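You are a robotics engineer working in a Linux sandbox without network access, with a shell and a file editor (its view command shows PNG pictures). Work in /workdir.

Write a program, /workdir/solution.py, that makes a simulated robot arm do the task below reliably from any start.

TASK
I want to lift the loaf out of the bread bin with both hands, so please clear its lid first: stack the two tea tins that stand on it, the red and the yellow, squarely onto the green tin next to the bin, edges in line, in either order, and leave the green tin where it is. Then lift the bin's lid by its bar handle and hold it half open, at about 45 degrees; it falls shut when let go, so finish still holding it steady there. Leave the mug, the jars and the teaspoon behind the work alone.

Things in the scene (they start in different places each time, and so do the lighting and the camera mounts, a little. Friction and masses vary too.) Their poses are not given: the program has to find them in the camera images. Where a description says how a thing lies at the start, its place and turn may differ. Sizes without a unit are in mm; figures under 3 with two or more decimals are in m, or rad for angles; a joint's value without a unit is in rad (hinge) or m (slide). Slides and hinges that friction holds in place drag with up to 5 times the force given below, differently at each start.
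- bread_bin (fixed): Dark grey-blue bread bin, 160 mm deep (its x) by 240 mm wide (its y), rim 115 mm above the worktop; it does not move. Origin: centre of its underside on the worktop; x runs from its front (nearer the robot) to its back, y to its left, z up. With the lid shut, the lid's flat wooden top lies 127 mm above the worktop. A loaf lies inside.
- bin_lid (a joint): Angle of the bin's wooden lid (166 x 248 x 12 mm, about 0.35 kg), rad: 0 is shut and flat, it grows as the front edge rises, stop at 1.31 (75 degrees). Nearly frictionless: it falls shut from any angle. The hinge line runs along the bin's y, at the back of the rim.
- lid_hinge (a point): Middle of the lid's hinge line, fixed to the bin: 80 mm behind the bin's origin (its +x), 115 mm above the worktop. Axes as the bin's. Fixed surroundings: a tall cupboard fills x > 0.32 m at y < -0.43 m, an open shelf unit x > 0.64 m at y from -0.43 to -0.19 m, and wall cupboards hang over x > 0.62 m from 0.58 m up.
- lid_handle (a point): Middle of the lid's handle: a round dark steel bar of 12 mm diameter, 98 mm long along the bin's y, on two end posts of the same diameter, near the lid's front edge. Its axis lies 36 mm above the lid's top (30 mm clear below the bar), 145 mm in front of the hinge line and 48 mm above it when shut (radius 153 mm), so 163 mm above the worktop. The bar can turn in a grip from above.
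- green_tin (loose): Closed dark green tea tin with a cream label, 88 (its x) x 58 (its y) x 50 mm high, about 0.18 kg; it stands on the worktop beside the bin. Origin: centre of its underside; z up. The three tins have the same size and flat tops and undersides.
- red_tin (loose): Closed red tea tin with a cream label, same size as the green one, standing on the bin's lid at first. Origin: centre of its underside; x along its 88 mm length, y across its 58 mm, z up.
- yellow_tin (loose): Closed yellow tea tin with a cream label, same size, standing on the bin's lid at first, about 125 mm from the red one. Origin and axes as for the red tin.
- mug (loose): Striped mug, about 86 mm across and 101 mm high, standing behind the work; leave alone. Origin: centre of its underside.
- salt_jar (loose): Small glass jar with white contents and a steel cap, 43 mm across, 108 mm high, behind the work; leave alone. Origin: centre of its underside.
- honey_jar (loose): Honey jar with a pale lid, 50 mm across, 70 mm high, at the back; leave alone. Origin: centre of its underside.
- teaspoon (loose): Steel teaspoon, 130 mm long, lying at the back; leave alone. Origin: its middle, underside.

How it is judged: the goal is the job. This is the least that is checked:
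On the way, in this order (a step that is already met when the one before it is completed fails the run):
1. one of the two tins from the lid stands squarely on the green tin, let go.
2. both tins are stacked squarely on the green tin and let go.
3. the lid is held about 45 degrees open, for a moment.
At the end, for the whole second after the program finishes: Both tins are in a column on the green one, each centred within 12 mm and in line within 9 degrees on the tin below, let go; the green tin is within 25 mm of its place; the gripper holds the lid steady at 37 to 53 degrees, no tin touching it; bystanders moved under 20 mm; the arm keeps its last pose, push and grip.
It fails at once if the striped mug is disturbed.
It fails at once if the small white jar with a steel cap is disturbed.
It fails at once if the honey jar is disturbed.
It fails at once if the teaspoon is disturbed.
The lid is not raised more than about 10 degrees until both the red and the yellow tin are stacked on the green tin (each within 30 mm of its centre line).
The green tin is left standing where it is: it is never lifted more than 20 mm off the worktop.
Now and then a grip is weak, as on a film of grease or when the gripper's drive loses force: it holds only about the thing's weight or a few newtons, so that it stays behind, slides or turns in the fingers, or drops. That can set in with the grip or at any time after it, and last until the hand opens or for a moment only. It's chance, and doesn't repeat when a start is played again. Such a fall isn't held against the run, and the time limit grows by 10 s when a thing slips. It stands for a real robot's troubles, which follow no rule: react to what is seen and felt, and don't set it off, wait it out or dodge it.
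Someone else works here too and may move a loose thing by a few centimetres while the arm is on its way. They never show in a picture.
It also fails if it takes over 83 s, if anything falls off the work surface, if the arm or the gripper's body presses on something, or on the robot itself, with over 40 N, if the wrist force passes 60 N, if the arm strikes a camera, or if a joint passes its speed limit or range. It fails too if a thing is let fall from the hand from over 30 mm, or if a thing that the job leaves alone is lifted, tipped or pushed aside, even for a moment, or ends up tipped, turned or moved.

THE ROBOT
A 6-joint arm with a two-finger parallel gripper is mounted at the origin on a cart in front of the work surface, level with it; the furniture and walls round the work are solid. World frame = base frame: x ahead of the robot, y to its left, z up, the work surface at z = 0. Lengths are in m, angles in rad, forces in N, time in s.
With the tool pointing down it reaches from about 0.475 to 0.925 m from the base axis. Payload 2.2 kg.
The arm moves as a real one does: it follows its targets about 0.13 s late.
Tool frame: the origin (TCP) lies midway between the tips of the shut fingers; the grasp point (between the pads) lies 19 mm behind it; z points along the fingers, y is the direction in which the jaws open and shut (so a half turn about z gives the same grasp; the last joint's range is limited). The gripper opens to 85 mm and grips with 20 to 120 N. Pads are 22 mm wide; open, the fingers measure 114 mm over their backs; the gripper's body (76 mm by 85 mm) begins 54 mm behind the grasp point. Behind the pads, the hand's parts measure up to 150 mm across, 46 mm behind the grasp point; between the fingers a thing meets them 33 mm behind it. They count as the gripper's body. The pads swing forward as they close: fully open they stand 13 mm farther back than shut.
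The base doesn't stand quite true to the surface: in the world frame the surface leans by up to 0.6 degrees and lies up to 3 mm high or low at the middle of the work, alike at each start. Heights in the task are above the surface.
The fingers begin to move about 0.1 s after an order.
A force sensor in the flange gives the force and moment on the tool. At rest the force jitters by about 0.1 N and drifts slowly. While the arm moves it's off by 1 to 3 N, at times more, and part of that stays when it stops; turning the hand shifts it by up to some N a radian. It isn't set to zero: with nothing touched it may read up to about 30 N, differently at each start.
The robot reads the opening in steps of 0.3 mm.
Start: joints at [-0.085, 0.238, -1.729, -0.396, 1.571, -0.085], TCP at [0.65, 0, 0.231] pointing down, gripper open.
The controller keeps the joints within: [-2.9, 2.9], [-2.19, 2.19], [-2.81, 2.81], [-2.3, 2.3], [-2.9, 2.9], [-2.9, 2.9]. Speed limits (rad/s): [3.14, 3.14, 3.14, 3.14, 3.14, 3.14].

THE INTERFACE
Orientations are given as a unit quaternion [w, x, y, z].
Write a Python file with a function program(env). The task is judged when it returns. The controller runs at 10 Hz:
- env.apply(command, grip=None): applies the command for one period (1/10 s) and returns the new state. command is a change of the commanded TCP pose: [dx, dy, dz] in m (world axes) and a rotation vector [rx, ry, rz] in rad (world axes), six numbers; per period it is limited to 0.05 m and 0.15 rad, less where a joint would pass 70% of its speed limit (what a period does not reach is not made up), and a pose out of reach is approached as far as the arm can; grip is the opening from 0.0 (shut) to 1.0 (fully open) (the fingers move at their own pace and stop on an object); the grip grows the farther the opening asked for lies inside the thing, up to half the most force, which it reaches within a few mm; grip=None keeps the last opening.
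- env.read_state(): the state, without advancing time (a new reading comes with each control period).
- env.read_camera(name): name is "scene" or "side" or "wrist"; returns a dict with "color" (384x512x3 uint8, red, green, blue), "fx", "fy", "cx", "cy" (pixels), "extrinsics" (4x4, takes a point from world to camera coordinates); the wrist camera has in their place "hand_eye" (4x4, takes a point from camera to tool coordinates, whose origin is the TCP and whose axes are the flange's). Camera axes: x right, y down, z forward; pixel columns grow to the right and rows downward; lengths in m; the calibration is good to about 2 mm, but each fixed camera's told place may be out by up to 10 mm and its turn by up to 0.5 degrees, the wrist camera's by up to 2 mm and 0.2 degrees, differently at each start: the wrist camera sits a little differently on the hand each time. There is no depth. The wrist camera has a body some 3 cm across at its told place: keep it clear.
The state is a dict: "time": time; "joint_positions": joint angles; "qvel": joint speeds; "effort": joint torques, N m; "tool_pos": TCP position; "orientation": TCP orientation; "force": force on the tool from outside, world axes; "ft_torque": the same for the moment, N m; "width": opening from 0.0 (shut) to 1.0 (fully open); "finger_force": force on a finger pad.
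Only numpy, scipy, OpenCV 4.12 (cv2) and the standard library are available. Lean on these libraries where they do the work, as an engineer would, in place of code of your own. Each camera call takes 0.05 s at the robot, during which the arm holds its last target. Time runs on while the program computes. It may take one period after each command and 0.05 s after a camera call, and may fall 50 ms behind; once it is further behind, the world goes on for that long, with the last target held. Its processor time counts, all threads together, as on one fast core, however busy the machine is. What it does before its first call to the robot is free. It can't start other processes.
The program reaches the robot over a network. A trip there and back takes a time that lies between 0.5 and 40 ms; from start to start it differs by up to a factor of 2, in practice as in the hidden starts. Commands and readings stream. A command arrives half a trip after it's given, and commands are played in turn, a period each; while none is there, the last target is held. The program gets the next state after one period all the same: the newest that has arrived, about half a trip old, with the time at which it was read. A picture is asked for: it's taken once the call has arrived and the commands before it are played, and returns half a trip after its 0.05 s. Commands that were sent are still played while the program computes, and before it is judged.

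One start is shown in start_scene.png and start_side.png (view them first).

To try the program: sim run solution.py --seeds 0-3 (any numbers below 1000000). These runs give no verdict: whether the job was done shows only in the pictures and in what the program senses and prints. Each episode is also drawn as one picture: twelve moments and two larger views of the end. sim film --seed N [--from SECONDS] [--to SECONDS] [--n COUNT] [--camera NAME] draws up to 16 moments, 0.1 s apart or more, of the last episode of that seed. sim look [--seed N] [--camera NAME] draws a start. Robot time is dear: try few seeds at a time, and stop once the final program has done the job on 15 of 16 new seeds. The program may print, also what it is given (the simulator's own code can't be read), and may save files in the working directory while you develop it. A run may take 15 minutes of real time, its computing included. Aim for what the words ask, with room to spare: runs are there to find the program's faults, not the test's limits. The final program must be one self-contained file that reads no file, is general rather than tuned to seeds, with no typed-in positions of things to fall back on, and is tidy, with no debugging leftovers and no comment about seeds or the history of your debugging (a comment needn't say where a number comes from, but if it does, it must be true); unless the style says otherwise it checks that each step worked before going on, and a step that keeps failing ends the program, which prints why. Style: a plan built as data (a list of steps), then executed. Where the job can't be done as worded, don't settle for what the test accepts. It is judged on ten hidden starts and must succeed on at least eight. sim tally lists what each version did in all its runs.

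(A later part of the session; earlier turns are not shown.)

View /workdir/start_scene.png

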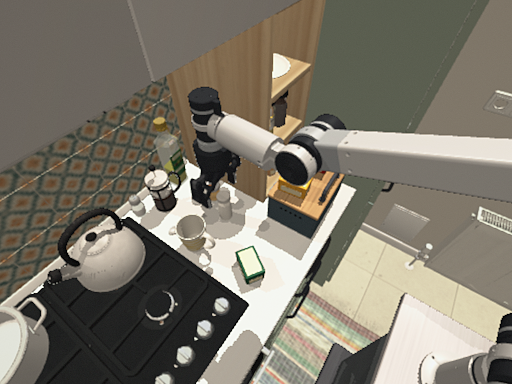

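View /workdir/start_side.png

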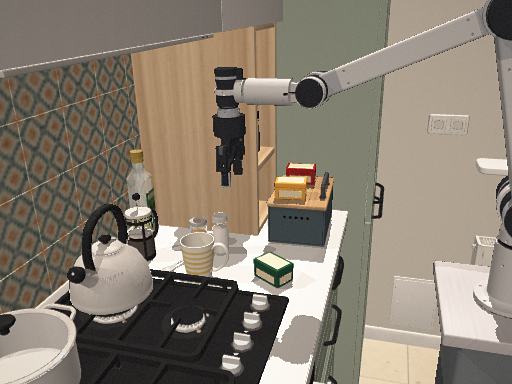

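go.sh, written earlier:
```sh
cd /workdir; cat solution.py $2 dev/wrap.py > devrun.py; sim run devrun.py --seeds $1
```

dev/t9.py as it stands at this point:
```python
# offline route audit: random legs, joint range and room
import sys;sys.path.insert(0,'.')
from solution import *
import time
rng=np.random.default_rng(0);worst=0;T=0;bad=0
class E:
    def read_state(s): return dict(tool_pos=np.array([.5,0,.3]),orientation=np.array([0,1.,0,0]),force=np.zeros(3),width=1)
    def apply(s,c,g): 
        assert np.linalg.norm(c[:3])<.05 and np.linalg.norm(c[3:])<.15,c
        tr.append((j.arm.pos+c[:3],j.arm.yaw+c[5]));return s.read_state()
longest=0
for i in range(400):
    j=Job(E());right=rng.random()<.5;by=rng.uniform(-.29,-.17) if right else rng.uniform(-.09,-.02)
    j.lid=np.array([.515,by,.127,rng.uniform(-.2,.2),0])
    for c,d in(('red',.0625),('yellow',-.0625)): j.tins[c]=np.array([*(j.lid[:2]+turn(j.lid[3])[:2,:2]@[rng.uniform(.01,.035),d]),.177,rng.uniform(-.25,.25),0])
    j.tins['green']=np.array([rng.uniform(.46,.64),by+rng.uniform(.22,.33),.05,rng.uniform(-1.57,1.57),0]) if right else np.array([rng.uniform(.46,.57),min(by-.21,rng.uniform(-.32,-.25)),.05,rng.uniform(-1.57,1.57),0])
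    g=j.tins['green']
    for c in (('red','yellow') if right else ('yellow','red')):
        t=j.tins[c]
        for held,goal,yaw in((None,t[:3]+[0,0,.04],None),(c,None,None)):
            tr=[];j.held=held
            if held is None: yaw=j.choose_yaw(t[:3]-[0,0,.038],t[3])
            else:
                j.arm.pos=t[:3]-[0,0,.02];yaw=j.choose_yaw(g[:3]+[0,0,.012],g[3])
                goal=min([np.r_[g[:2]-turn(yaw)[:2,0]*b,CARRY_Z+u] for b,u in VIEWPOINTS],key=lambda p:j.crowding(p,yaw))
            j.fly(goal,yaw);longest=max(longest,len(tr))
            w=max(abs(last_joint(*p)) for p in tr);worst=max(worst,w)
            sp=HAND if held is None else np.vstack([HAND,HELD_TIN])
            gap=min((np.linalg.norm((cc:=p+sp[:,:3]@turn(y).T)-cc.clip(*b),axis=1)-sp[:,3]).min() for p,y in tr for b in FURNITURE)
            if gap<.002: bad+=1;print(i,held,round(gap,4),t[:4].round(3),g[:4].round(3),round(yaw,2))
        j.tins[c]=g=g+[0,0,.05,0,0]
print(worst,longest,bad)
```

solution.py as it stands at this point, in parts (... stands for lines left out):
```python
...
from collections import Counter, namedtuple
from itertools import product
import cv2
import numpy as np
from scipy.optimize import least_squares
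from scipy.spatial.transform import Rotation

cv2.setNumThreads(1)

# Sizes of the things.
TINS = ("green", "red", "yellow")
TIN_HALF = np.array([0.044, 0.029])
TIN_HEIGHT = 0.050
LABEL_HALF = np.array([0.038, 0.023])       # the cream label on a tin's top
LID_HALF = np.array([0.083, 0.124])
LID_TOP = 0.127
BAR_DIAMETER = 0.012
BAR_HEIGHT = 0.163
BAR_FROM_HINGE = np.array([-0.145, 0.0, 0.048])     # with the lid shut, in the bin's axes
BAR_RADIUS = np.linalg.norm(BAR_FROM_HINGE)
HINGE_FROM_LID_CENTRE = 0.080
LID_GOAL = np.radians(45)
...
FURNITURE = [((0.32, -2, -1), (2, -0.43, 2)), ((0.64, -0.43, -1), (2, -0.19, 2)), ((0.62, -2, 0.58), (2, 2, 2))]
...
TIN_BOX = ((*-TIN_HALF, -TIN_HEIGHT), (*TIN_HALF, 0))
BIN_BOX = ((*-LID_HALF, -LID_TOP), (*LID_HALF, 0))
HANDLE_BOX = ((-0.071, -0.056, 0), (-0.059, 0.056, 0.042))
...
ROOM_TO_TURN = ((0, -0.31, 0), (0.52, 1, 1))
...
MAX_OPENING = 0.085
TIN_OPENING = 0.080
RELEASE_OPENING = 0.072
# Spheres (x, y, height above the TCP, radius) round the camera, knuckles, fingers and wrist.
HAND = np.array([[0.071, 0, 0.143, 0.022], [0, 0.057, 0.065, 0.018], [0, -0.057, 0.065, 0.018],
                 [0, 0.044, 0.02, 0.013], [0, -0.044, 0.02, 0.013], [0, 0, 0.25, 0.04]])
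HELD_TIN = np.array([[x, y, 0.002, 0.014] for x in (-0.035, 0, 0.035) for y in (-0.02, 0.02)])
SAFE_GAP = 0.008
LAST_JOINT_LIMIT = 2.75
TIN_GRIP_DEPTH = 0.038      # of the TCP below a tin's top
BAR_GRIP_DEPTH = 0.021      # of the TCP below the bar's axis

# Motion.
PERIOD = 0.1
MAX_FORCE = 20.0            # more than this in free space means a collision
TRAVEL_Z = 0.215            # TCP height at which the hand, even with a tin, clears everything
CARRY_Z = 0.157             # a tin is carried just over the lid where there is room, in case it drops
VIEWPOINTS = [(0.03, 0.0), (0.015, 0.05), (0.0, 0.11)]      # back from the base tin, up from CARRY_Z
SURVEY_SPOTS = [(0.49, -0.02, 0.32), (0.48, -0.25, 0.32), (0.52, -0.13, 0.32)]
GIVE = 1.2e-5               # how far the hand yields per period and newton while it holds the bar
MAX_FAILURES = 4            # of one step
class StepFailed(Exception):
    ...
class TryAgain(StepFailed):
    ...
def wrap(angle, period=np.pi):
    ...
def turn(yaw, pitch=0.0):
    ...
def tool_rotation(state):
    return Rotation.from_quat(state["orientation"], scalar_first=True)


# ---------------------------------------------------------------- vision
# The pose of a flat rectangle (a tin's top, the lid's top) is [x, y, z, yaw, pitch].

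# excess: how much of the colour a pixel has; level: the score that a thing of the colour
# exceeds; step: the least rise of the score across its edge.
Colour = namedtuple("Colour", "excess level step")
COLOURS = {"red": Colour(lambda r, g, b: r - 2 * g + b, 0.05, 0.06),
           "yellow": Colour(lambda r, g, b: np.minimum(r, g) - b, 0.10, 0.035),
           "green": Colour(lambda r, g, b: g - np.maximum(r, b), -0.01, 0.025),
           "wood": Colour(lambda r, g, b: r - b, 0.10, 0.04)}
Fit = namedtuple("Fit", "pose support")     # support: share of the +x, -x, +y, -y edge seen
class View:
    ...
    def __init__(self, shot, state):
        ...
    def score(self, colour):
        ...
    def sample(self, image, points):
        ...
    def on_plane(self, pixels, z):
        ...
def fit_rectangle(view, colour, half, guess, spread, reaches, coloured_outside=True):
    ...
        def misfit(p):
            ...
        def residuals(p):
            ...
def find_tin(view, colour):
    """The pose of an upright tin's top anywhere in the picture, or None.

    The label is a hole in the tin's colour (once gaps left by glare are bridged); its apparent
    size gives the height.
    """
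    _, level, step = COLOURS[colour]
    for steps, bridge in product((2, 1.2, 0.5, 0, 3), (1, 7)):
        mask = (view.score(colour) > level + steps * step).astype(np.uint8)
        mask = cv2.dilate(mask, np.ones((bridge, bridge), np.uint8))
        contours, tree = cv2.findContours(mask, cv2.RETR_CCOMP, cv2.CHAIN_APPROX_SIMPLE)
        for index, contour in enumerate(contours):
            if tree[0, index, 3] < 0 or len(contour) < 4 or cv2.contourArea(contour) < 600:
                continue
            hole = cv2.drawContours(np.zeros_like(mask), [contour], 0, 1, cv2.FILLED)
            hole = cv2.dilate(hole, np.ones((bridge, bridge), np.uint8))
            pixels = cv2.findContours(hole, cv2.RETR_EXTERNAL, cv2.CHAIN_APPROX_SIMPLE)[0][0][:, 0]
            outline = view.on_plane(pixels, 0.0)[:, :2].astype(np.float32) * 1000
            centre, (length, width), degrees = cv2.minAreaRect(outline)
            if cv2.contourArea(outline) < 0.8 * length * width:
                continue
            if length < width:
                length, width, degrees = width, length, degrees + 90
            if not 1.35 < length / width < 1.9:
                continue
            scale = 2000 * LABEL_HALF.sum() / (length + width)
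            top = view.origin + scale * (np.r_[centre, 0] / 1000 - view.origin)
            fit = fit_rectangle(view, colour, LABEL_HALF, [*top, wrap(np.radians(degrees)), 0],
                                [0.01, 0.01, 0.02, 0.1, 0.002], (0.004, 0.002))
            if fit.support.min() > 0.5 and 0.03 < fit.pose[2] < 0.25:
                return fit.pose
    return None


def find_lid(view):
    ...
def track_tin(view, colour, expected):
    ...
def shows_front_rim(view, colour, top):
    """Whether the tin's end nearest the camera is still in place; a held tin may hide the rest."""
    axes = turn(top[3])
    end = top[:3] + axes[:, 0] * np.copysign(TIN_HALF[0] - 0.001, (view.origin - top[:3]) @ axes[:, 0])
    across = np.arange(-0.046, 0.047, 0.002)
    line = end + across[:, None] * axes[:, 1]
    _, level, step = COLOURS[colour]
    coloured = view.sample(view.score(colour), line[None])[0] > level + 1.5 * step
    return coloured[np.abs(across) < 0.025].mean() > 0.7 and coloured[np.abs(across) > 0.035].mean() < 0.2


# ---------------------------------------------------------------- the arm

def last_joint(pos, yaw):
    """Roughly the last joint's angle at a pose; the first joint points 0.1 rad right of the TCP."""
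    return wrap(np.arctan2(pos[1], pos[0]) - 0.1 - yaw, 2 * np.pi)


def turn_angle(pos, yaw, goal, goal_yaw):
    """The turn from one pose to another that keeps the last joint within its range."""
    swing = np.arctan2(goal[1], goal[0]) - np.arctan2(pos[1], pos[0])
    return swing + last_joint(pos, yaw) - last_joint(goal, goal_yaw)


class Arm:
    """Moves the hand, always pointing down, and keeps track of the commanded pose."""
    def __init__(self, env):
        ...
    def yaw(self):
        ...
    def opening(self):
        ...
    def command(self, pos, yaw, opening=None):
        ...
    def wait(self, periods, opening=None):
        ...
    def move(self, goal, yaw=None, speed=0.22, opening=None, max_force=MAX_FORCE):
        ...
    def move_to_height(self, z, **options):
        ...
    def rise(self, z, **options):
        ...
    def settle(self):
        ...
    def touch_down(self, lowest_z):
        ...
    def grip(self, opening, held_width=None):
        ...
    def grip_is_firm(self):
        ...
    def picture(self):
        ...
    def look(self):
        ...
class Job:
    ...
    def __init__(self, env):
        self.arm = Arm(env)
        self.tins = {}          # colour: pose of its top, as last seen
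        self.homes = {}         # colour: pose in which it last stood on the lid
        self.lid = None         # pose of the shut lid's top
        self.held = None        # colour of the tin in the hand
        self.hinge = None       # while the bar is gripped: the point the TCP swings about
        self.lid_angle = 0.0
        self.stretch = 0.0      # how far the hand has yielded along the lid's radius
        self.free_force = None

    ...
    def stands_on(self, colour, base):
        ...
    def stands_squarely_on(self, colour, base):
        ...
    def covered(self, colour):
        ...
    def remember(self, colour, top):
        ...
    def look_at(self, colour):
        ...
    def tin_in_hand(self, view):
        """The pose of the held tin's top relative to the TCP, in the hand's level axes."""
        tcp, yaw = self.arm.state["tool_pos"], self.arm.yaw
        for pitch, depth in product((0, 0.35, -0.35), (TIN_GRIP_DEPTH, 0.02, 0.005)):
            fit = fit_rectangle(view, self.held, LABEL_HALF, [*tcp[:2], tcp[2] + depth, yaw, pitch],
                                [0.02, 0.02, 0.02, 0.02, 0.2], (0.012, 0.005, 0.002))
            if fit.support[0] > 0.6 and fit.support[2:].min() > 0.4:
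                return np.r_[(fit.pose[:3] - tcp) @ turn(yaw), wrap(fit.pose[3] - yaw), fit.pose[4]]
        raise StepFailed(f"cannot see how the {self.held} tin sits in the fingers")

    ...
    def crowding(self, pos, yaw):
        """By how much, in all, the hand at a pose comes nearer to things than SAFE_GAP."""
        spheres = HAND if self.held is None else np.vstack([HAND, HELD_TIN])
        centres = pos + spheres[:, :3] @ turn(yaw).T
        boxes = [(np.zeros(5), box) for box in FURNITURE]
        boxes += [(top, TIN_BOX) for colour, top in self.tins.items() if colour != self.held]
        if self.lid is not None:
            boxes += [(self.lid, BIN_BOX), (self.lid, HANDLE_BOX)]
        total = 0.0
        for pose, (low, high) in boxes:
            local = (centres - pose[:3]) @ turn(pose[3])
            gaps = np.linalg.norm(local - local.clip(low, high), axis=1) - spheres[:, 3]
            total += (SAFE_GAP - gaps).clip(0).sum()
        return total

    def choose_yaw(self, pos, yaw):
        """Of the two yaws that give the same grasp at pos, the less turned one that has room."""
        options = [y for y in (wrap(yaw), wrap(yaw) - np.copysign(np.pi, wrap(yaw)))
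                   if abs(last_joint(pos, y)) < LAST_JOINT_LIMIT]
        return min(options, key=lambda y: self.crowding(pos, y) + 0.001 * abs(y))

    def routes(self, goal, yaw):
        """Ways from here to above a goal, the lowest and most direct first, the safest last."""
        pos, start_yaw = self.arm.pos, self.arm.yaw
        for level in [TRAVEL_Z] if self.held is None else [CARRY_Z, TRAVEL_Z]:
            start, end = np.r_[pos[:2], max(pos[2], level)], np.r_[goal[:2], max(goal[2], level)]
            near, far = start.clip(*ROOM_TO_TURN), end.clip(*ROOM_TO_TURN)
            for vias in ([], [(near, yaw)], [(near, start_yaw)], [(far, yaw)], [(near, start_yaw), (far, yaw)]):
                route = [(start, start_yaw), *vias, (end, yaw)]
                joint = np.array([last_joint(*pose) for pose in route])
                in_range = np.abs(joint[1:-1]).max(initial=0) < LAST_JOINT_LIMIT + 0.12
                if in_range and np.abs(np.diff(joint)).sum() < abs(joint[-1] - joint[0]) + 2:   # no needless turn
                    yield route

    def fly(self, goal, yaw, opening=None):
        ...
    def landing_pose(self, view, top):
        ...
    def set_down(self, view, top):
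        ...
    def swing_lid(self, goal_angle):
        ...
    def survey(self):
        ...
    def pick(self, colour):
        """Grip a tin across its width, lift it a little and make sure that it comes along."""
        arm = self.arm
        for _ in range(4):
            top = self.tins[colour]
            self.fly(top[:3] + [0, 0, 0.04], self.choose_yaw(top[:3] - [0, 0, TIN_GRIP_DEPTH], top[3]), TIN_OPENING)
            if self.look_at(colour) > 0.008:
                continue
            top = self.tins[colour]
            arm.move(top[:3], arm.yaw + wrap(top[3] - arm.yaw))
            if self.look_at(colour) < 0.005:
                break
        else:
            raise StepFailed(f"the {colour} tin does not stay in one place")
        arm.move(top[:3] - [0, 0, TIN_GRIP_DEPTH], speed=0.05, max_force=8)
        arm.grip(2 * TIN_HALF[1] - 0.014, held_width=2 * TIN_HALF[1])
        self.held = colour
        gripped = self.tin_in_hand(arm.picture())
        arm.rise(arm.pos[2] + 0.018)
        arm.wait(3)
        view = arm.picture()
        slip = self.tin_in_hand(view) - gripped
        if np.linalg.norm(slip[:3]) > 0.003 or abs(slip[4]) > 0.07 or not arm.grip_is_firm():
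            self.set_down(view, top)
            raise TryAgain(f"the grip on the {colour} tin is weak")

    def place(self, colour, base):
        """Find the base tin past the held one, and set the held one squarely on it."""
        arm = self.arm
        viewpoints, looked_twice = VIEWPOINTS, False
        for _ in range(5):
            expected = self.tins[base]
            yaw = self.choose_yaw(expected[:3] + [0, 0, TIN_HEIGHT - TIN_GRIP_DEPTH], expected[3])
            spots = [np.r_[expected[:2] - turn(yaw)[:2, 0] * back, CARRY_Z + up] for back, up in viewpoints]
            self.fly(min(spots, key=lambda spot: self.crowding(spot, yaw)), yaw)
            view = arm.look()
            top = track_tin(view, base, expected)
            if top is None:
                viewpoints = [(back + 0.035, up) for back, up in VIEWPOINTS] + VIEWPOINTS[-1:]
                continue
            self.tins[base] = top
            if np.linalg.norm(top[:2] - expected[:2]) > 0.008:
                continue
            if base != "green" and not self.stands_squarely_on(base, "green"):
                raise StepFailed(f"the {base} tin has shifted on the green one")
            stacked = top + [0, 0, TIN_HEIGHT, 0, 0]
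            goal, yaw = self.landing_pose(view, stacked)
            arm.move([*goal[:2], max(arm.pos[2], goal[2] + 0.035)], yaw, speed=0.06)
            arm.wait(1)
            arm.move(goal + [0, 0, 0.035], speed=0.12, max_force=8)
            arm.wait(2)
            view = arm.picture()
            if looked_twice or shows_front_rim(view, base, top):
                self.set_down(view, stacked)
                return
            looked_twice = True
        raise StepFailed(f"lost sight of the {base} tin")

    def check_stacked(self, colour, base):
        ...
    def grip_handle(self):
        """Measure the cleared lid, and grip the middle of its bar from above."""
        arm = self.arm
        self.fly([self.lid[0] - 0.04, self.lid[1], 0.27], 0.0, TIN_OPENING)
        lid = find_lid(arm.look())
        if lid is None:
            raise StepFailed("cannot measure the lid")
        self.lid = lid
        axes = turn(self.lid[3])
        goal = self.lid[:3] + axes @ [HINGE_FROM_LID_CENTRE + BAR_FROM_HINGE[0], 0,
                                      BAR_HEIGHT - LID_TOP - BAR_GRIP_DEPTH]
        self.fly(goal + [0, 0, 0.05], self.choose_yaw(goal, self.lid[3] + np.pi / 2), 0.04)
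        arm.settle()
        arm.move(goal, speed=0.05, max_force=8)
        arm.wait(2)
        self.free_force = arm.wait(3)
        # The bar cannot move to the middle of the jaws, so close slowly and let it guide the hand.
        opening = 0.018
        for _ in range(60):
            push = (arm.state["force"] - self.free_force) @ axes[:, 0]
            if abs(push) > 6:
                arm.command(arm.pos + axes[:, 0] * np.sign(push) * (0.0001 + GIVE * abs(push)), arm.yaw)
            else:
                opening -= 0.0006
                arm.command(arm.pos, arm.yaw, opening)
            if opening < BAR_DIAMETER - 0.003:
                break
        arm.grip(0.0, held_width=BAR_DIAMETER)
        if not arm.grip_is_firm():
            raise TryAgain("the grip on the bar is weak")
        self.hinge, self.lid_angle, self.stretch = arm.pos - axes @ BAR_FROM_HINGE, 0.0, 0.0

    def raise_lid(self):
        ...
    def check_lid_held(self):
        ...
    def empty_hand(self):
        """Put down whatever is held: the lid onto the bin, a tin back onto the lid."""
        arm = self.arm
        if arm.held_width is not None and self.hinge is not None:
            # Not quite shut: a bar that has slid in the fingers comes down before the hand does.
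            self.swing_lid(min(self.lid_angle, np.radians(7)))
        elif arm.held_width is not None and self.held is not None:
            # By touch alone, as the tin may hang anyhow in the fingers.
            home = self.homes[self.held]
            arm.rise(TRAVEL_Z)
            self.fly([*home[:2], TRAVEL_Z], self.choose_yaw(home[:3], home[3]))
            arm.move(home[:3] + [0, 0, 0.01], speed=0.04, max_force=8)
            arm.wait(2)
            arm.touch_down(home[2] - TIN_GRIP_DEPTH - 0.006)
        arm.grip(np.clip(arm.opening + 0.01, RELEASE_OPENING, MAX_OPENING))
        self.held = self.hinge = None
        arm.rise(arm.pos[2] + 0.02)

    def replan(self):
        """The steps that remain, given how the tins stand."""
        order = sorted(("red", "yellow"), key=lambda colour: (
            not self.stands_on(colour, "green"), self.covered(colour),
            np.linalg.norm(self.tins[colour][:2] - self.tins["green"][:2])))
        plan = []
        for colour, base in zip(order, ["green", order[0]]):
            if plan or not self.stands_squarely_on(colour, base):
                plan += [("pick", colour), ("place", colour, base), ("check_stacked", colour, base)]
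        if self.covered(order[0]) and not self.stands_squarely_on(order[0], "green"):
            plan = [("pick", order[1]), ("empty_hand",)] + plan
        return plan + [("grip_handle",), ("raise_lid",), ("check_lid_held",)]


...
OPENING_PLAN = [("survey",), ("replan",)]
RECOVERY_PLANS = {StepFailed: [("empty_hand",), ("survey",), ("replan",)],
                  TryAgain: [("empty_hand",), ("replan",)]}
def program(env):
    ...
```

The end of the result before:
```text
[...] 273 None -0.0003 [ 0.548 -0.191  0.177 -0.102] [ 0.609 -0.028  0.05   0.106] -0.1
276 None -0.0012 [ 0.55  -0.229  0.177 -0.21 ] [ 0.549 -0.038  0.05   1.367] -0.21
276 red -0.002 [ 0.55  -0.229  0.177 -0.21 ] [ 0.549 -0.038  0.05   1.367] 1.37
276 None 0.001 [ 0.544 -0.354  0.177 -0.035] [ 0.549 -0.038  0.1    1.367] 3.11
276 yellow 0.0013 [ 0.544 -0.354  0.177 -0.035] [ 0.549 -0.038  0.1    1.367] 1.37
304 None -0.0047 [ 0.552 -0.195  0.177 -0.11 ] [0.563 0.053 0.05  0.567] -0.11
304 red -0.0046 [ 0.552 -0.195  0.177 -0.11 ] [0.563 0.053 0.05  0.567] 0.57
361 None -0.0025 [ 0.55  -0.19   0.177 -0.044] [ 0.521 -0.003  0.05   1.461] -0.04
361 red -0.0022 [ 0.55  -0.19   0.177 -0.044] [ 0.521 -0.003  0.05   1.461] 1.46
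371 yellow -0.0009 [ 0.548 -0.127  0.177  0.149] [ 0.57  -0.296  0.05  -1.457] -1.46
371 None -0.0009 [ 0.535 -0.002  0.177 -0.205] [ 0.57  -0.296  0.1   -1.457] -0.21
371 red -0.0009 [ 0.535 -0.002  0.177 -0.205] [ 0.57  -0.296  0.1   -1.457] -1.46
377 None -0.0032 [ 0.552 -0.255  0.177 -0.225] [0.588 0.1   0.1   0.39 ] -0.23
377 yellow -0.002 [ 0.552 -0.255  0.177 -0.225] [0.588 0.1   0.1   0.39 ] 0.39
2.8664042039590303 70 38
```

```bash
cd /workdir; python3 - <<'E'
s=open('solution.py').read()
def rep(a,b):
    global s
    assert s.count(a)==1,(s.count(a),a)
    s=s.replace(a,b)
def between(a,b,new):
    global s
    i=s.index(a);j=s.index(b,i);s=s[:i]+new+s[j:]
rep("b), -0.01, 0.025)","b), 0.02, 0.025)")
rep("product((2, 1.2, 0.5, 0, 3), (1, 7))","product((1.5, 0.7, 0, 2.5), (1, 7))")
rep("level + 1.5 * step","level + step")
rep("LAST_JOINT_LIMIT = 2.75","LAST_JOINT_LIMIT = 2.8\nARM_OFFSET = 0.055          # of the TCP to the left of the plane of the arm")
rep("LAST_JOINT_LIMIT + 0.12","LAST_JOINT_LIMIT + 0.07")
between('''    """Roughly the last joint''',"\n\ndef turn_angle",'''    """The last joint's angle with the hand pointing down at a pose."""
    return wrap(np.arctan2(pos[1], pos[0]) - np.arcsin(ARM_OFFSET / np.hypot(*pos[:2])) - yaw, 2 * np.pi)
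''')
rep("BAR_GRIP_DEPTH = ","TIN_GRIP_SHIFTS = (0.0, 0.01, 0.02)     # back from a tin's middle, to make room for the camera\nBAR_GRIP_DEPTH = ")
rep("        self.hinge = None       #","        self.shift = 0.0        # how far behind its middle that tin is gripped\n        self.hinge = None       #")
rep("np.vstack([HAND, HELD_TIN])","np.vstack([HAND, HELD_TIN + [self.shift, 0, 0, 0]])")
rep('''            fit = fit_rectangle(view, self.held, LABEL_HALF, [*tcp[:2], tcp[2] + depth, yaw, pitch],
''','''            guess = [*(tcp + turn(yaw) @ [self.shift, 0, depth]), yaw, pitch]
            fit = fit_rectangle(view, self.held, LABEL_HALF, guess,
''')
between("    def choose_yaw(","    def routes(",'''    def awkwardness(self, pos, yaw):
        return self.crowding(pos, yaw) + 0.001 * abs(yaw)

    def grasp_pose(self, point, yaw, shift=0.0):
        """Of the two hand poses half a turn apart, `shift` behind a point, the less awkward."""
        yaws = (wrap(yaw), wrap(yaw) - np.copysign(np.pi, wrap(yaw)))
        poses = [(point - turn(y)[:, 0] * shift, y) for y in yaws]
        return min((pose for pose in poses if abs(last_joint(*pose)) < LAST_JOINT_LIMIT),
                   key=lambda pose: self.awkwardness(*pose))

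    def tin_grasp(self, top, shift):
        return self.grasp_pose(top[:3] - [0, 0, TIN_GRIP_DEPTH], top[3], shift)

''')
between("    def pick(","        arm.grip(2 * TIN_HALF[1] - 0.014",'''    def pick(self, colour, base=None):
        """Grip a tin so that the hand also fits over the base; lift it and make sure it comes along."""
        arm = self.arm
        for _ in range(4):
            tops = [self.tins[colour], self.tins[base] + ONE_TIN_UP if base else self.homes[colour]]
            self.shift = min(TIN_GRIP_SHIFTS, key=lambda shift: 0.1 * shift + sum(
                self.awkwardness(*self.tin_grasp(top, shift)) for top in tops))
            pos, yaw = self.tin_grasp(self.tins[colour], self.shift)
            self.fly(pos + [0, 0, TIN_GRIP_DEPTH + 0.04], yaw, TIN_OPENING)
            if self.look_at(colour) > 0.008:
                continue
            top = self.tins[colour]
            yaw += wrap(top[3] - yaw)
            arm.move(top[:3] - turn(yaw)[:, 0] * self.shift, yaw)
            if self.look_at(colour) < 0.005:
                break
        else:
            raise StepFailed(f"the {colour} tin does not stay in one place")
        arm.move_to_height(top[2] - TIN_GRIP_DEPTH, speed=0.05, max_force=8)
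''')
between("            yaw = self.choose_yaw(expected[:3] + [0, 0, TIN_HEIGHT","            self.fly(min(spots",'''            pos, yaw = self.tin_grasp(expected + ONE_TIN_UP, self.shift)
            spots = [np.r_[pos[:2] - turn(yaw)[:2, 0] * back, CARRY_Z + up] for back, up in viewpoints]
''')
rep("stacked = top + [0, 0, TIN_HEIGHT, 0, 0]","stacked = top + ONE_TIN_UP")
rep("LABEL_HALF = ","ONE_TIN_UP = np.array([0, 0, TIN_HEIGHT, 0, 0])\nLABEL_HALF = ")
rep("self.choose_yaw(goal, self.lid[3] + np.pi / 2)","self.grasp_pose(goal, self.lid[3] + np.pi / 2)[1]")
rep('''            self.fly([*home[:2], TRAVEL_Z], self.choose_yaw(home[:3], home[3]))
            arm.move(home[:3] + [0, 0, 0.01], speed=0.04, max_force=8)
''','''            pos, yaw = self.tin_grasp(home, self.shift)
            self.fly([*pos[:2], TRAVEL_Z], yaw)
            arm.move_to_height(home[2] + 0.01, speed=0.04, max_force=8)
''')
rep('[("pick", colour), ("place"','[("pick", colour, base), ("place"')
rep("TIN_HALF[0] - 0.001, (view","TIN_HALF[0] - 0.0005, (view")
open('solution.py','w').write(s)
t=open('dev/t9.py').read()
t=t.replace("if held is None: yaw=j.choose_yaw(t[:3]-[0,0,.038],t[3])","""if held is None:
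                j.shift=min(TIN_GRIP_SHIFTS,key=lambda s:.1*s+sum(j.awkwardness(*j.tin_grasp(x,s)) for x in (t,g+ONE_TIN_UP)));p0,yaw=j.tin_grasp(t,j.shift);goal=p0+[0,0,.078];SH.append((j.shift,abs(yaw)>1.6))""")
t=t.replace("j.arm.pos=t[:3]-[0,0,.02];yaw=j.choose_yaw(g[:3]+[0,0,.012],g[3])","j.arm.pos=p0+[0,0,.018];p1,yaw=j.tin_grasp(g+ONE_TIN_UP,j.shift)").replace("np.r_[g[:2]-turn","np.r_[p1[:2]-turn")
t=t.replace("            w=max(","            if held: tr.append((p1,yaw))\n            w=max(").replace("longest=0","longest=0;SH=[]").replace("[HAND,HELD_TIN]","[HAND,HELD_TIN+[j.shift,0,0,0]]")+"print(Counter(SH))\n"
open('dev/t9.py','w').write(t)
E
python3 dev/t7.py | grep -v ^miss; python3 dev/t3.py | tail -14|cut -c20-; python3 dev/t9.py | tail -30
```

```text
l green [1, 0, 0, 0, 0, 0]
l yellow [1, 0, 0, 0, 0, 0]
l green [1, 0, 0, 0, 0, 0]
l red [1, 0, 0, 0, 0, 0]
l green [1, 0, 0, 0, 0, 0]
l red [1, 0, 0, 0, 0, 0]
l green [1, 0, 0, 0, 0, 0]
l red [1, 0, 0, 0, 0, 0]
l green [1, 0, 0, 0, 0, 0]
l red [1, 0, 0, 0, 0, 0]
l green [1, 0, 0, 0, 0, 0]
l yellow [1, 0, 0, 0, 0, 0]

.2686,  0.1489,  0.1405, -0.0005])]
124 yellow -0.0029 [ 0.538 -0.121  0.177 -0.23 ] [ 0.568 -0.315  0.05  -1.49 ] -1.49
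124 None -0.0006 [ 0.534  0.004  0.177 -0.042] [ 0.568 -0.315  0.1   -1.49 ] -0.04
124 red -0.0029 [ 0.534  0.004  0.177 -0.042] [ 0.568 -0.315  0.1   -1.49 ] -1.49
214 yellow 0.0015 [ 0.524 -0.114  0.177 -0.232] [ 0.568 -0.282  0.05  -1.407] -1.41
214 red 0.0015 [0.544 0.011 0.177 0.207] [ 0.568 -0.282  0.1   -1.407] -1.41
276 None 0.0014 [ 0.544 -0.354  0.177 -0.035] [ 0.549 -0.038  0.1    1.367] -0.03
371 yellow -0.002 [ 0.548 -0.127  0.177  0.149] [ 0.57  -0.296  0.05  -1.457] -1.46
371 None 0.0013 [ 0.535 -0.002  0.177 -0.205] [ 0.57  -0.296  0.1   -1.457] -0.21
371 red -0.002 [ 0.535 -0.002  0.177 -0.205] [ 0.57  -0.296  0.1   -1.457] -1.46
2.7732053827296195 48 9
Counter({(0.0, np.False_): 643, (0.01, np.False_): 101, (0.02, np.False_): 56})
Traceback (most recent call last):
  File "/workdir/dev/t7.py", line 21, in <module>
    try: got.append((k,j.tin_in_hand(vv)))
                       ~~~~~~~~~~~~~^^^^
  File "/workdir/solution.py", line 439, in tin_in_hand
    guess = [*(tcp + turn(yaw) @ [self.shift, 0, depth]), yaw, pitch]
                                  ^^^^^^^^^^
AttributeError: 'Job' object has no attribute 'shift'
```

```bash
cd /workdir; sed -i 's/j.arm=A;/j.arm=A;j.shift=0;/' dev/t7.py; python3 dev/t7.py | grep -v ^miss; cat solution.py | sed -n 1,75p; sed -n '385,700p' solution.py
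```

```bash
cd /workdir; bash dev/go.sh 4 | grep -v -e find_; bash dev/go.sh 15 | grep -v -e find_
```

```text
hand dev/run_20152021.pkl 17.7417 [('yellow', array([-0.001, -0.   ,  0.037,  0.   ,  0.017])), ('red', array([ 0.032, -0.   ,  0.058,  0.025,  0.059])), ('yellow', array([-0.001, -0.   ,  0.037,  0.   ,  0.013]))]
extra dev/run_20168758.pkl 11.875 green [ 0.59   0.042  0.052 -1.295  0.   ]
odd z dev/run_20850872.pkl 7.1917 green [ 0.553 -0.278  0.063 -1.552  0.   ]
none dev/run_20855479.pkl 28.1
364 15 0 1 lid 94 1 hand 195 1
"""Stack the two tea tins from the bread bin's lid on the green tin, then hold the lid half open.

Everything is found with the wrist camera.  The plan is a list of steps made from what was
seen; every step checks its own result, and after a failed step the scene is surveyed again
and a new plan is made.  Units: m, rad, N, s.
"""
from collections import Counter, namedtuple
from itertools import product

import cv2
import numpy as np
from scipy.optimize import least_squares
from scipy.spatial.transform import Rotation

cv2.setNumThreads(1)

# Sizes of the things.
TINS = ("green", "red", "yellow")
TIN_HALF = np.array([0.044, 0.029])
TIN_HEIGHT = 0.050
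ONE_TIN_UP = np.array([0, 0, TIN_HEIGHT, 0, 0])
LABEL_HALF = np.array([0.038, 0.023])       # the cream label on a tin's top
LID_HALF = np.array([0.083, 0.124])
LID_TOP = 0.127
BAR_DIAMETER = 0.012
BAR_HEIGHT = 0.163
BAR_FROM_HINGE = np.array([-0.145, 0.0, 0.048])     # with the lid shut, in the bin's axes
BAR_RADIUS = np.linalg.norm(BAR_FROM_HINGE)
HINGE_FROM_LID_CENTRE = 0.080
LID_GOAL = np.radians(45)

# Fixed furniture as boxes (lowest corner, highest corner): tall cupboard, shelf unit, wall cupboards.
FURNITURE = [((0.32, -2, -1), (2, -0.43, 2)), ((0.64, -0.43, -1), (2, -0.19, 2)), ((0.62, -2, 0.58), (2, 2, 2))]

# The same for things that are found, each about the middle of its top.
TIN_BOX = ((*-TIN_HALF, -TIN_HEIGHT), (*TIN_HALF, 0))
BIN_BOX = ((*-LID_HALF, -LID_TOP), (*LID_HALF, 0))
HANDLE_BOX = ((-0.071, -0.056, 0), (-0.059, 0.056, 0.042))
# Where the TCP may be for the hand to turn freely without touching the furniture.
ROOM_TO_TURN = ((0, -0.31, 0), (0.52, 1, 1))

# The hand.
MAX_OPENING = 0.085
TIN_OPENING = 0.080
RELEASE_OPENING = 0.072
# Spheres (x, y, height above the TCP, radius) round the camera, knuckles, fingers and wrist.
HAND = np.array([[0.071, 0, 0.143, 0.022], [0, 0.057, 0.065, 0.018], [0, -0.057, 0.065, 0.018],
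                 [0, 0.044, 0.02, 0.013], [0, -0.044, 0.02, 0.013], [0, 0, 0.25, 0.04]])
HELD_TIN = np.array([[x, y, 0.002, 0.014] for x in (-0.035, 0, 0.035) for y in (-0.02, 0.02)])
SAFE_GAP = 0.008
LAST_JOINT_LIMIT = 2.8
ARM_OFFSET = 0.055          # of the TCP to the left of the plane of the arm
TIN_GRIP_DEPTH = 0.038      # of the TCP below a tin's top
TIN_GRIP_SHIFTS = (0.0, 0.01, 0.02)     # back from a tin's middle, to make room for the camera
BAR_GRIP_DEPTH = 0.021      # of the TCP below the bar's axis

# Motion.
PERIOD = 0.1
MAX_FORCE = 20.0            # more than this in free space means a collision
TRAVEL_Z = 0.215            # TCP height at which the hand, even with a tin, clears everything
CARRY_Z = 0.157             # a tin is carried just over the lid where there is room, in case it drops
VIEWPOINTS = [(0.03, 0.0), (0.015, 0.05), (0.0, 0.11)]      # back from the base tin, up from CARRY_Z
SURVEY_SPOTS = [(0.49, -0.02, 0.32), (0.48, -0.25, 0.32), (0.52, -0.13, 0.32)]
GIVE = 1.2e-5               # how far the hand yields per period and newton while it holds the bar
MAX_FAILURES = 4            # of one step


class StepFailed(Exception):
    """A step did not have the result it was meant to have."""


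class TryAgain(StepFailed):
    """A step failed, but it is still known where everything is."""


        return self.picture()


# ---------------------------------------------------------------- the job

class Job:
    """What is known about the scene, and the steps that act on it."""

    def __init__(self, env):
        self.arm = Arm(env)
        self.tins = {}          # colour: pose of its top, as last seen
        self.homes = {}         # colour: pose in which it last stood on the lid
        self.lid = None         # pose of the shut lid's top
        self.held = None        # colour of the tin in the hand
        self.shift = 0.0        # how far behind its middle that tin is gripped
        self.hinge = None       # while the bar is gripped: the point the TCP swings about
        self.lid_angle = 0.0
        self.stretch = 0.0      # how far the hand has yielded along the lid's radius
        self.free_force = None

    # -- what is where

    def stands_on(self, colour, base):
        offset = self.tins[colour] - self.tins[base]
        return abs(offset[2] - TIN_HEIGHT) < 0.015 and np.hypot(*offset[:2]) < 0.05

    def stands_squarely_on(self, colour, base):
        offset = self.tins[colour] - self.tins[base]
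        return (self.stands_on(colour, base) and np.hypot(*offset[:2]) < 0.008
                and abs(wrap(offset[3])) < np.radians(5))

    def covered(self, colour):
        return colour in self.tins and any(self.stands_on(other, colour) for other in self.tins)

    def remember(self, colour, top):
        self.tins[colour] = top
        if colour not in self.homes or abs(top[2] - TIN_HEIGHT - LID_TOP) < 0.012:
            self.homes[colour] = top

    def look_at(self, colour):
        """Measure the tin under the empty hand; returns how far it is from where it was expected."""
        view, expected = self.arm.look(), self.tins[colour]
        top = find_tin(view, colour)
        if top is None:
            top = track_tin(view, colour, expected)
        if top is None:
            raise StepFailed(f"lost sight of the {colour} tin")
        self.remember(colour, top)
        return np.linalg.norm(top[:2] - expected[:2])

    def tin_in_hand(self, view):
        """The pose of the held tin's top relative to the TCP, in the hand's level axes."""
        tcp, yaw = self.arm.state["tool_pos"], self.arm.yaw
        for pitch, depth in product((0, 0.35, -0.35), (TIN_GRIP_DEPTH, 0.02, 0.005)):
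            guess = [*(tcp + turn(yaw) @ [self.shift, 0, depth]), yaw, pitch]
            fit = fit_rectangle(view, self.held, LABEL_HALF, guess,
                                [0.02, 0.02, 0.02, 0.02, 0.2], (0.012, 0.005, 0.002))
            if fit.support[0] > 0.6 and fit.support[2:].min() > 0.4:
                return np.r_[(fit.pose[:3] - tcp) @ turn(yaw), wrap(fit.pose[3] - yaw), fit.pose[4]]
        raise StepFailed(f"cannot see how the {self.held} tin sits in the fingers")

    # -- getting about

    def crowding(self, pos, yaw):
        """By how much, in all, the hand at a pose comes nearer to things than SAFE_GAP."""
        spheres = HAND if self.held is None else np.vstack([HAND, HELD_TIN + [self.shift, 0, 0, 0]])
        centres = pos + spheres[:, :3] @ turn(yaw).T
        boxes = [(np.zeros(5), box) for box in FURNITURE]
        boxes += [(top, TIN_BOX) for colour, top in self.tins.items() if colour != self.held]
        if self.lid is not None:
            boxes += [(self.lid, BIN_BOX), (self.lid, HANDLE_BOX)]
        total = 0.0
        for pose, (low, high) in boxes:
            local = (centres - pose[:3]) @ turn(pose[3])
            gaps = np.linalg.norm(local - local.clip(low, high), axis=1) - spheres[:, 3]
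            total += (SAFE_GAP - gaps).clip(0).sum()
        return total

    def awkwardness(self, pos, yaw):
        return self.crowding(pos, yaw) + 0.001 * abs(yaw)

    def grasp_pose(self, point, yaw, shift=0.0):
        """Of the two hand poses half a turn apart, `shift` behind a point, the less awkward."""
        yaws = (wrap(yaw), wrap(yaw) - np.copysign(np.pi, wrap(yaw)))
        poses = [(point - turn(y)[:, 0] * shift, y) for y in yaws]
        return min((pose for pose in poses if abs(last_joint(*pose)) < LAST_JOINT_LIMIT),
                   key=lambda pose: self.awkwardness(*pose))

    def tin_grasp(self, top, shift):
        return self.grasp_pose(top[:3] - [0, 0, TIN_GRIP_DEPTH], top[3], shift)

    def routes(self, goal, yaw):
        """Ways from here to above a goal, the lowest and most direct first, the safest last."""
        pos, start_yaw = self.arm.pos, self.arm.yaw
        for level in [TRAVEL_Z] if self.held is None else [CARRY_Z, TRAVEL_Z]:
            start, end = np.r_[pos[:2], max(pos[2], level)], np.r_[goal[:2], max(goal[2], level)]
            near, far = start.clip(*ROOM_TO_TURN), end.clip(*ROOM_TO_TURN)
            for vias in ([], [(near, yaw)], [(near, start_yaw)], [(far, yaw)], [(near, start_yaw), (far, yaw)]):
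                route = [(start, start_yaw), *vias, (end, yaw)]
                joint = np.array([last_joint(*pose) for pose in route])
                in_range = np.abs(joint[1:-1]).max(initial=0) < LAST_JOINT_LIMIT + 0.07
                if in_range and np.abs(np.diff(joint)).sum() < abs(joint[-1] - joint[0]) + 2:   # no needless turn
                    yield route

    def fly(self, goal, yaw, opening=None):
        """Go to a pose by the first route that has room all the way."""
        for route in self.routes(goal, yaw):
            allowed = max(self.crowding(*route[0]), self.crowding(*route[-1])) + 0.001
            if all(self.crowding(a + (b - a) * share, a_yaw + turn_angle(a, a_yaw, b, b_yaw) * share) < allowed
                   for (a, a_yaw), (b, b_yaw) in zip(route, route[1:]) for share in np.linspace(0, 1, 24)):
                break
        self.arm.rise(route[0][0][2])
        for pose in route[1:]:
            self.arm.move(*pose, opening=opening)
        if goal[2] < self.arm.pos[2] - 0.001:
            self.arm.move(goal, speed=0.12)

    def landing_pose(self, view, top):
        """The TCP pose at which the held tin touches down so as to rest with its top at `top`."""
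        in_hand = self.tin_in_hand(view)
        yaw = self.arm.yaw + wrap(top[3] - self.arm.yaw) - in_hand[3]
        pitch = in_hand[4] if abs(in_hand[4]) > 0.05 else 0.0
        foot = in_hand[:3] - turn(0, pitch)[:, 2] * TIN_HEIGHT - [0, 0, TIN_HALF[0] * abs(np.sin(pitch))]
        return top[:3] - [0, 0, TIN_HEIGHT] - turn(yaw) @ foot, yaw

    def set_down(self, view, top):
        """Lower the held tin the last bit, until it rests with its top at `top`, and let go."""
        arm = self.arm
        goal, yaw = self.landing_pose(view, top)
        arm.move(goal + [0, 0, 0.005], yaw, speed=0.04, max_force=8)
        if not arm.touch_down(goal[2] - 0.009):
            # A weak grip passes on too little force: then the tin has slid up in the fingers.
            if arm.pos[2] < self.landing_pose(arm.picture(), top)[0][2] - 0.006:
                raise StepFailed(f"nothing bears the {self.held} tin")
        arm.grip(RELEASE_OPENING)
        self.tins[self.held], self.held = top, None

    def swing_lid(self, goal_angle):
        """Carry the bar round the hinge, yielding along the radius and slowing down under load."""
        arm, start_angle, progress = self.arm, self.lid_angle, 0.0
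        for _ in range(120):
            radius = turn(self.lid[3], self.lid_angle) @ BAR_FROM_HINGE
            pull = (arm.state["force"] - self.free_force) @ radius / BAR_RADIUS
            self.stretch += GIVE * (pull - np.clip(pull, -3, 3))
            progress += np.interp(abs(pull), [12, 25], [1, 0]) * PERIOD / 4.0
            self.lid_angle = start_angle + (goal_angle - start_angle) * (1 - np.cos(np.pi * min(progress, 1))) / 2
            radius = turn(self.lid[3], self.lid_angle) @ BAR_FROM_HINGE
            arm.command(self.hinge + radius * (1 + self.stretch / BAR_RADIUS), arm.yaw)
            if progress >= 1:
                return
        raise StepFailed("the lid does not follow the hand")

    # -- steps

    def survey(self):
        """Find the lid and every tin that is not covered by another."""
        seen = set()
        for spot in sorted(SURVEY_SPOTS[:2], key=lambda s: abs(s[1] - self.arm.pos[1])) + SURVEY_SPOTS[2:]:
            self.fly(spot, 0.0, TIN_OPENING)
            view = self.arm.look()
            for colour in TINS:
                pose = find_tin(view, colour)
                if pose is not None:
                    self.remember(colour, pose)
                    seen.add(colour)
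            if self.lid is None:
                self.lid = find_lid(view)
            missing = [f"the {c} tin standing upright" for c in TINS if c not in seen and not self.covered(c)]
            missing += ["the lid"] * (self.lid is None)
            if not missing:
                return
        raise StepFailed("cannot find " + " or ".join(missing))

    def pick(self, colour, base=None):
        """Grip a tin so that the hand also fits over the base; lift it and make sure it comes along."""
        arm = self.arm
        for _ in range(4):
            tops = [self.tins[colour], self.tins[base] + ONE_TIN_UP if base else self.homes[colour]]
            self.shift = min(TIN_GRIP_SHIFTS, key=lambda shift: 0.1 * shift + sum(
                self.awkwardness(*self.tin_grasp(top, shift)) for top in tops))
            pos, yaw = self.tin_grasp(self.tins[colour], self.shift)
            self.fly(pos + [0, 0, TIN_GRIP_DEPTH + 0.04], yaw, TIN_OPENING)
            if self.look_at(colour) > 0.008:
                continue
            top = self.tins[colour]
            yaw += wrap(top[3] - yaw)
            arm.move(top[:3] - turn(yaw)[:, 0] * self.shift, yaw)
            if self.look_at(colour) < 0.005:
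                break
        else:
            raise StepFailed(f"the {colour} tin does not stay in one place")
        arm.move_to_height(top[2] - TIN_GRIP_DEPTH, speed=0.05, max_force=8)
        arm.grip(2 * TIN_HALF[1] - 0.014, held_width=2 * TIN_HALF[1])
        self.held = colour
        gripped = self.tin_in_hand(arm.picture())
        arm.rise(arm.pos[2] + 0.018)
        arm.wait(3)
        view = arm.picture()
        slip = self.tin_in_hand(view) - gripped
        if np.linalg.norm(slip[:3]) > 0.003 or abs(slip[4]) > 0.07 or not arm.grip_is_firm():
            self.set_down(view, top)
            raise TryAgain(f"the grip on the {colour} tin is weak")

    def place(self, colour, base):
        """Find the base tin past the held one, and set the held one squarely on it."""
        arm = self.arm
        viewpoints, looked_twice = VIEWPOINTS, False
        for _ in range(5):
            expected = self.tins[base]
            pos, yaw = self.tin_grasp(expected + ONE_TIN_UP, self.shift)
            spots = [np.r_[pos[:2] - turn(yaw)[:2, 0] * back, CARRY_Z + up] for back, up in viewpoints]
            self.fly(min(spots, key=lambda spot: self.crowding(spot, yaw)), yaw)
            view = arm.look()
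            top = track_tin(view, base, expected)
            if top is None:
                viewpoints = [(back + 0.035, up) for back, up in VIEWPOINTS] + VIEWPOINTS[-1:]
                continue
            self.tins[base] = top
            if np.linalg.norm(top[:2] - expected[:2]) > 0.008:
                continue
            if base != "green" and not self.stands_squarely_on(base, "green"):
                raise StepFailed(f"the {base} tin has shifted on the green one")
            stacked = top + ONE_TIN_UP
            goal, yaw = self.landing_pose(view, stacked)
            arm.move([*goal[:2], max(arm.pos[2], goal[2] + 0.035)], yaw, speed=0.06)
            arm.wait(1)
            arm.move(goal + [0, 0, 0.035], speed=0.12, max_force=8)
            arm.wait(2)
            view = arm.picture()
            if looked_twice or shows_front_rim(view, base, top):
                self.set_down(view, stacked)
                return
            looked_twice = True
        raise StepFailed(f"lost sight of the {base} tin")

    def check_stacked(self, colour, base):
        """Withdraw upwards and see how the tin stands."""
        self.arm.rise(self.tins[colour][2] + 0.05, speed=0.12)
        self.look_at(colour)
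        if not self.stands_squarely_on(colour, base):
            raise TryAgain(f"the {colour} tin does not stand squarely on the {base} one")

    def grip_handle(self):
        """Measure the cleared lid, and grip the middle of its bar from above."""
        arm = self.arm
        self.fly([self.lid[0] - 0.04, self.lid[1], 0.27], 0.0, TIN_OPENING)
        lid = find_lid(arm.look())
        if lid is None:
            raise StepFailed("cannot measure the lid")
        self.lid = lid
        axes = turn(self.lid[3])
        goal = self.lid[:3] + axes @ [HINGE_FROM_LID_CENTRE + BAR_FROM_HINGE[0], 0,
                                      BAR_HEIGHT - LID_TOP - BAR_GRIP_DEPTH]
        self.fly(goal + [0, 0, 0.05], self.grasp_pose(goal, self.lid[3] + np.pi / 2)[1], 0.04)
        arm.settle()
        arm.move(goal, speed=0.05, max_force=8)
        arm.wait(2)
        self.free_force = arm.wait(3)
        # The bar cannot move to the middle of the jaws, so close slowly and let it guide the hand.
        opening = 0.018
        for _ in range(60):
            push = (arm.state["force"] - self.free_force) @ axes[:, 0]
            if abs(push) > 6:
                arm.command(arm.pos + axes[:, 0] * np.sign(push) * (0.0001 + GIVE * abs(push)), arm.yaw)
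            else:
                opening -= 0.0006
                arm.command(arm.pos, arm.yaw, opening)
            if opening < BAR_DIAMETER - 0.003:
                break
        arm.grip(0.0, held_width=BAR_DIAMETER)
        if not arm.grip_is_firm():
            raise TryAgain("the grip on the bar is weak")
        self.hinge, self.lid_angle, self.stretch = arm.pos - axes @ BAR_FROM_HINGE, 0.0, 0.0

    def raise_lid(self):
        self.swing_lid(LID_GOAL)

    def check_lid_held(self):
        """The jaws fix how far the bar is ahead of the hinge, and with that the lid's angle."""
        self.arm.wait(10)
        ahead, _, above = (self.arm.state["tool_pos"] - self.hinge) @ turn(self.lid[3])
        elevation = np.arccos(np.clip(-ahead / BAR_RADIUS, -1, 1))
        angle = elevation - np.arcsin(BAR_FROM_HINGE[2] / BAR_RADIUS)
        if not self.arm.grip_is_firm():
            raise TryAgain("the grip on the bar is weak")
        if above - BAR_RADIUS * np.sin(elevation) > BAR_GRIP_DEPTH - 0.008:
            raise TryAgain("the bar has slid to the fingertips")
        if abs(angle - LID_GOAL) > np.radians(4):
            raise TryAgain(f"the lid stands at {np.degrees(angle):.0f} degrees")
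        print(f"The lid is held at {np.degrees(angle):.0f} degrees.")

    def empty_hand(self):
        """Put down whatever is held: the lid onto the bin, a tin back onto the lid."""
        arm = self.arm
        if arm.held_width is not None and self.hinge is not None:
            # Not quite shut: a bar that has slid in the fingers comes down before the hand does.
            self.swing_lid(min(self.lid_angle, np.radians(7)))
        elif arm.held_width is not None and self.held is not None:
            # By touch alone, as the tin may hang anyhow in the fingers.
            home = self.homes[self.held]
            arm.rise(TRAVEL_Z)
            pos, yaw = self.tin_grasp(home, self.shift)
            self.fly([*pos[:2], TRAVEL_Z], yaw)
            arm.move_to_height(home[2] + 0.01, speed=0.04, max_force=8)
            arm.wait(2)
            arm.touch_down(home[2] - TIN_GRIP_DEPTH - 0.006)
        arm.grip(np.clip(arm.opening + 0.01, RELEASE_OPENING, MAX_OPENING))
        self.held = self.hinge = None
        arm.rise(arm.pos[2] + 0.02)

    def replan(self):
        """The steps that remain, given how the tins stand."""
        order = sorted(("red", "yellow"), key=lambda colour: (
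            not self.stands_on(colour, "green"), self.covered(colour),
            np.linalg.norm(self.tins[colour][:2] - self.tins["green"][:2])))
        plan = []
```

```text
seed 4: ran (51.32 s)
  peaks (forces smoothed over 0.04 s; joint_speed as a share of its limit): {'wrist_N': 25.06, 'joint_speed': 0.44}
  printed:
      2.0 s  survey
      2.0 s  replan
           5.8 tin_in_hand [] [-0.0011  0.0003  0.0364  0.0019  0.0086]
           6.6 tin_in_hand [] [-0.0009  0.0002  0.0364  0.0018  0.0142]
      6.6 s  pick red green
           11.6 track_tin ['green'] [ 0.5645 -0.2671  0.049   0.1408  0.0001]
           11.6 tin_in_hand [] [-0.0011  0.0003  0.0363 -0.0023  0.0122]
           13.3 tin_in_hand [] [-0.0011  0.0002  0.0362  0.0006  0.015 ]
     15.5 s  place red green
     16.6 s  check_stacked red green
           23.7 tin_in_hand [] [-0.0009  0.0003  0.0369  0.001   0.0017]
           24.4 tin_in_hand [] [-0.0008  0.0003  0.037   0.0016  0.0094]
     24.4 s  pick yellow red
           28.8 track_tin ['red'] [ 0.5649 -0.2674  0.1005  0.141  -0.0004]
           28.8 tin_in_hand [] [-0.0009  0.0003  0.0368  0.0005  0.0082]
           30.3 tin_in_hand [] [-0.0009  0.0003  0.0368  0.0002  0.0063]
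     32.9 s  place yellow red
     34.0 s  check_stacked yellow red
     44.4 s  grip_handle
     48.8 s  raise_lid
    The lid is held at 44 degrees.
     49.8 s  check_lid_held
    dev/run_21218864.pkl
seed 4 drawn, picture: /workdir/pics/film_26_4.png
1 run
seed 15: ran (55.71 s)
  peaks (forces smoothed over 0.04 s; joint_speed as a share of its limit): {'wrist_N': 26.44, 'joint_speed': 0.41}
  printed:
      3.7 s  survey
      3.7 s  replan
           7.5 tin_in_hand [] [ 0.0095  0.0021  0.0368 -0.0058  0.0118]
           8.3 tin_in_hand [] [ 0.0096  0.002   0.0368 -0.0048  0.0166]
      8.3 s  pick yellow green
           10.1 track_tin ['green'] [0.6449 0.0541 0.0494 0.4462 0.0003]
           10.1 tin_in_hand [] [ 0.0095  0.0021  0.0367 -0.0074  0.0172]
           13.2 track_tin ['green'] [0.645  0.0539 0.0486 0.4454 0.0003]
           13.2 tin_in_hand [] [ 0.0095  0.0021  0.0367 -0.0077  0.0199]
           14.9 tin_in_hand [] [ 0.0096  0.0021  0.0367 -0.007   0.0166]
     17.3 s  place yellow green
     18.4 s  check_stacked yellow green
           24.4 tin_in_hand [] [ 0.0095  0.0022  0.0366 -0.0033  0.0189]
           25.2 tin_in_hand [] [0.0089 0.002  0.0203 0.0006 0.0278]
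           25.2 tin_in_hand [] [0.0089 0.002  0.0203 0.0006 0.0278]
           27.1 tin_in_hand [] [ 0.009   0.0021  0.0273 -0.0009  0.0256]
     27.6 s  pick red yellow FAILED: the grip on the red tin is weak
     28.4 s  empty_hand
     28.4 s  replan
           31.9 tin_in_hand [] [ 0.0095  0.0021  0.0366 -0.0051  0.0191]
           32.7 tin_in_hand [] [ 0.0095  0.002   0.0367 -0.0044  0.0387]
     32.7 s  pick red yellow
           35.7 track_tin ['yellow'] [0.6473 0.0545 0.0966 0.4478 0.0006]
           35.7 tin_in_hand [] [ 0.0096  0.0021  0.0366 -0.0076  0.0195]
           37.0 tin_in_hand [] [ 0.0096  0.0021  0.0366 -0.0066  0.0169]
     39.1 s  place red yellow
     40.2 s  check_stacked red yellow
     48.6 s  grip_handle
     53.1 s  raise_lid
    The lid is held at 44 degrees.
     54.1 s  check_lid_held
    dev/run_21289344.pkl
seed 15 drawn, picture: /workdir/pics/film_27_15.png
1 run
```

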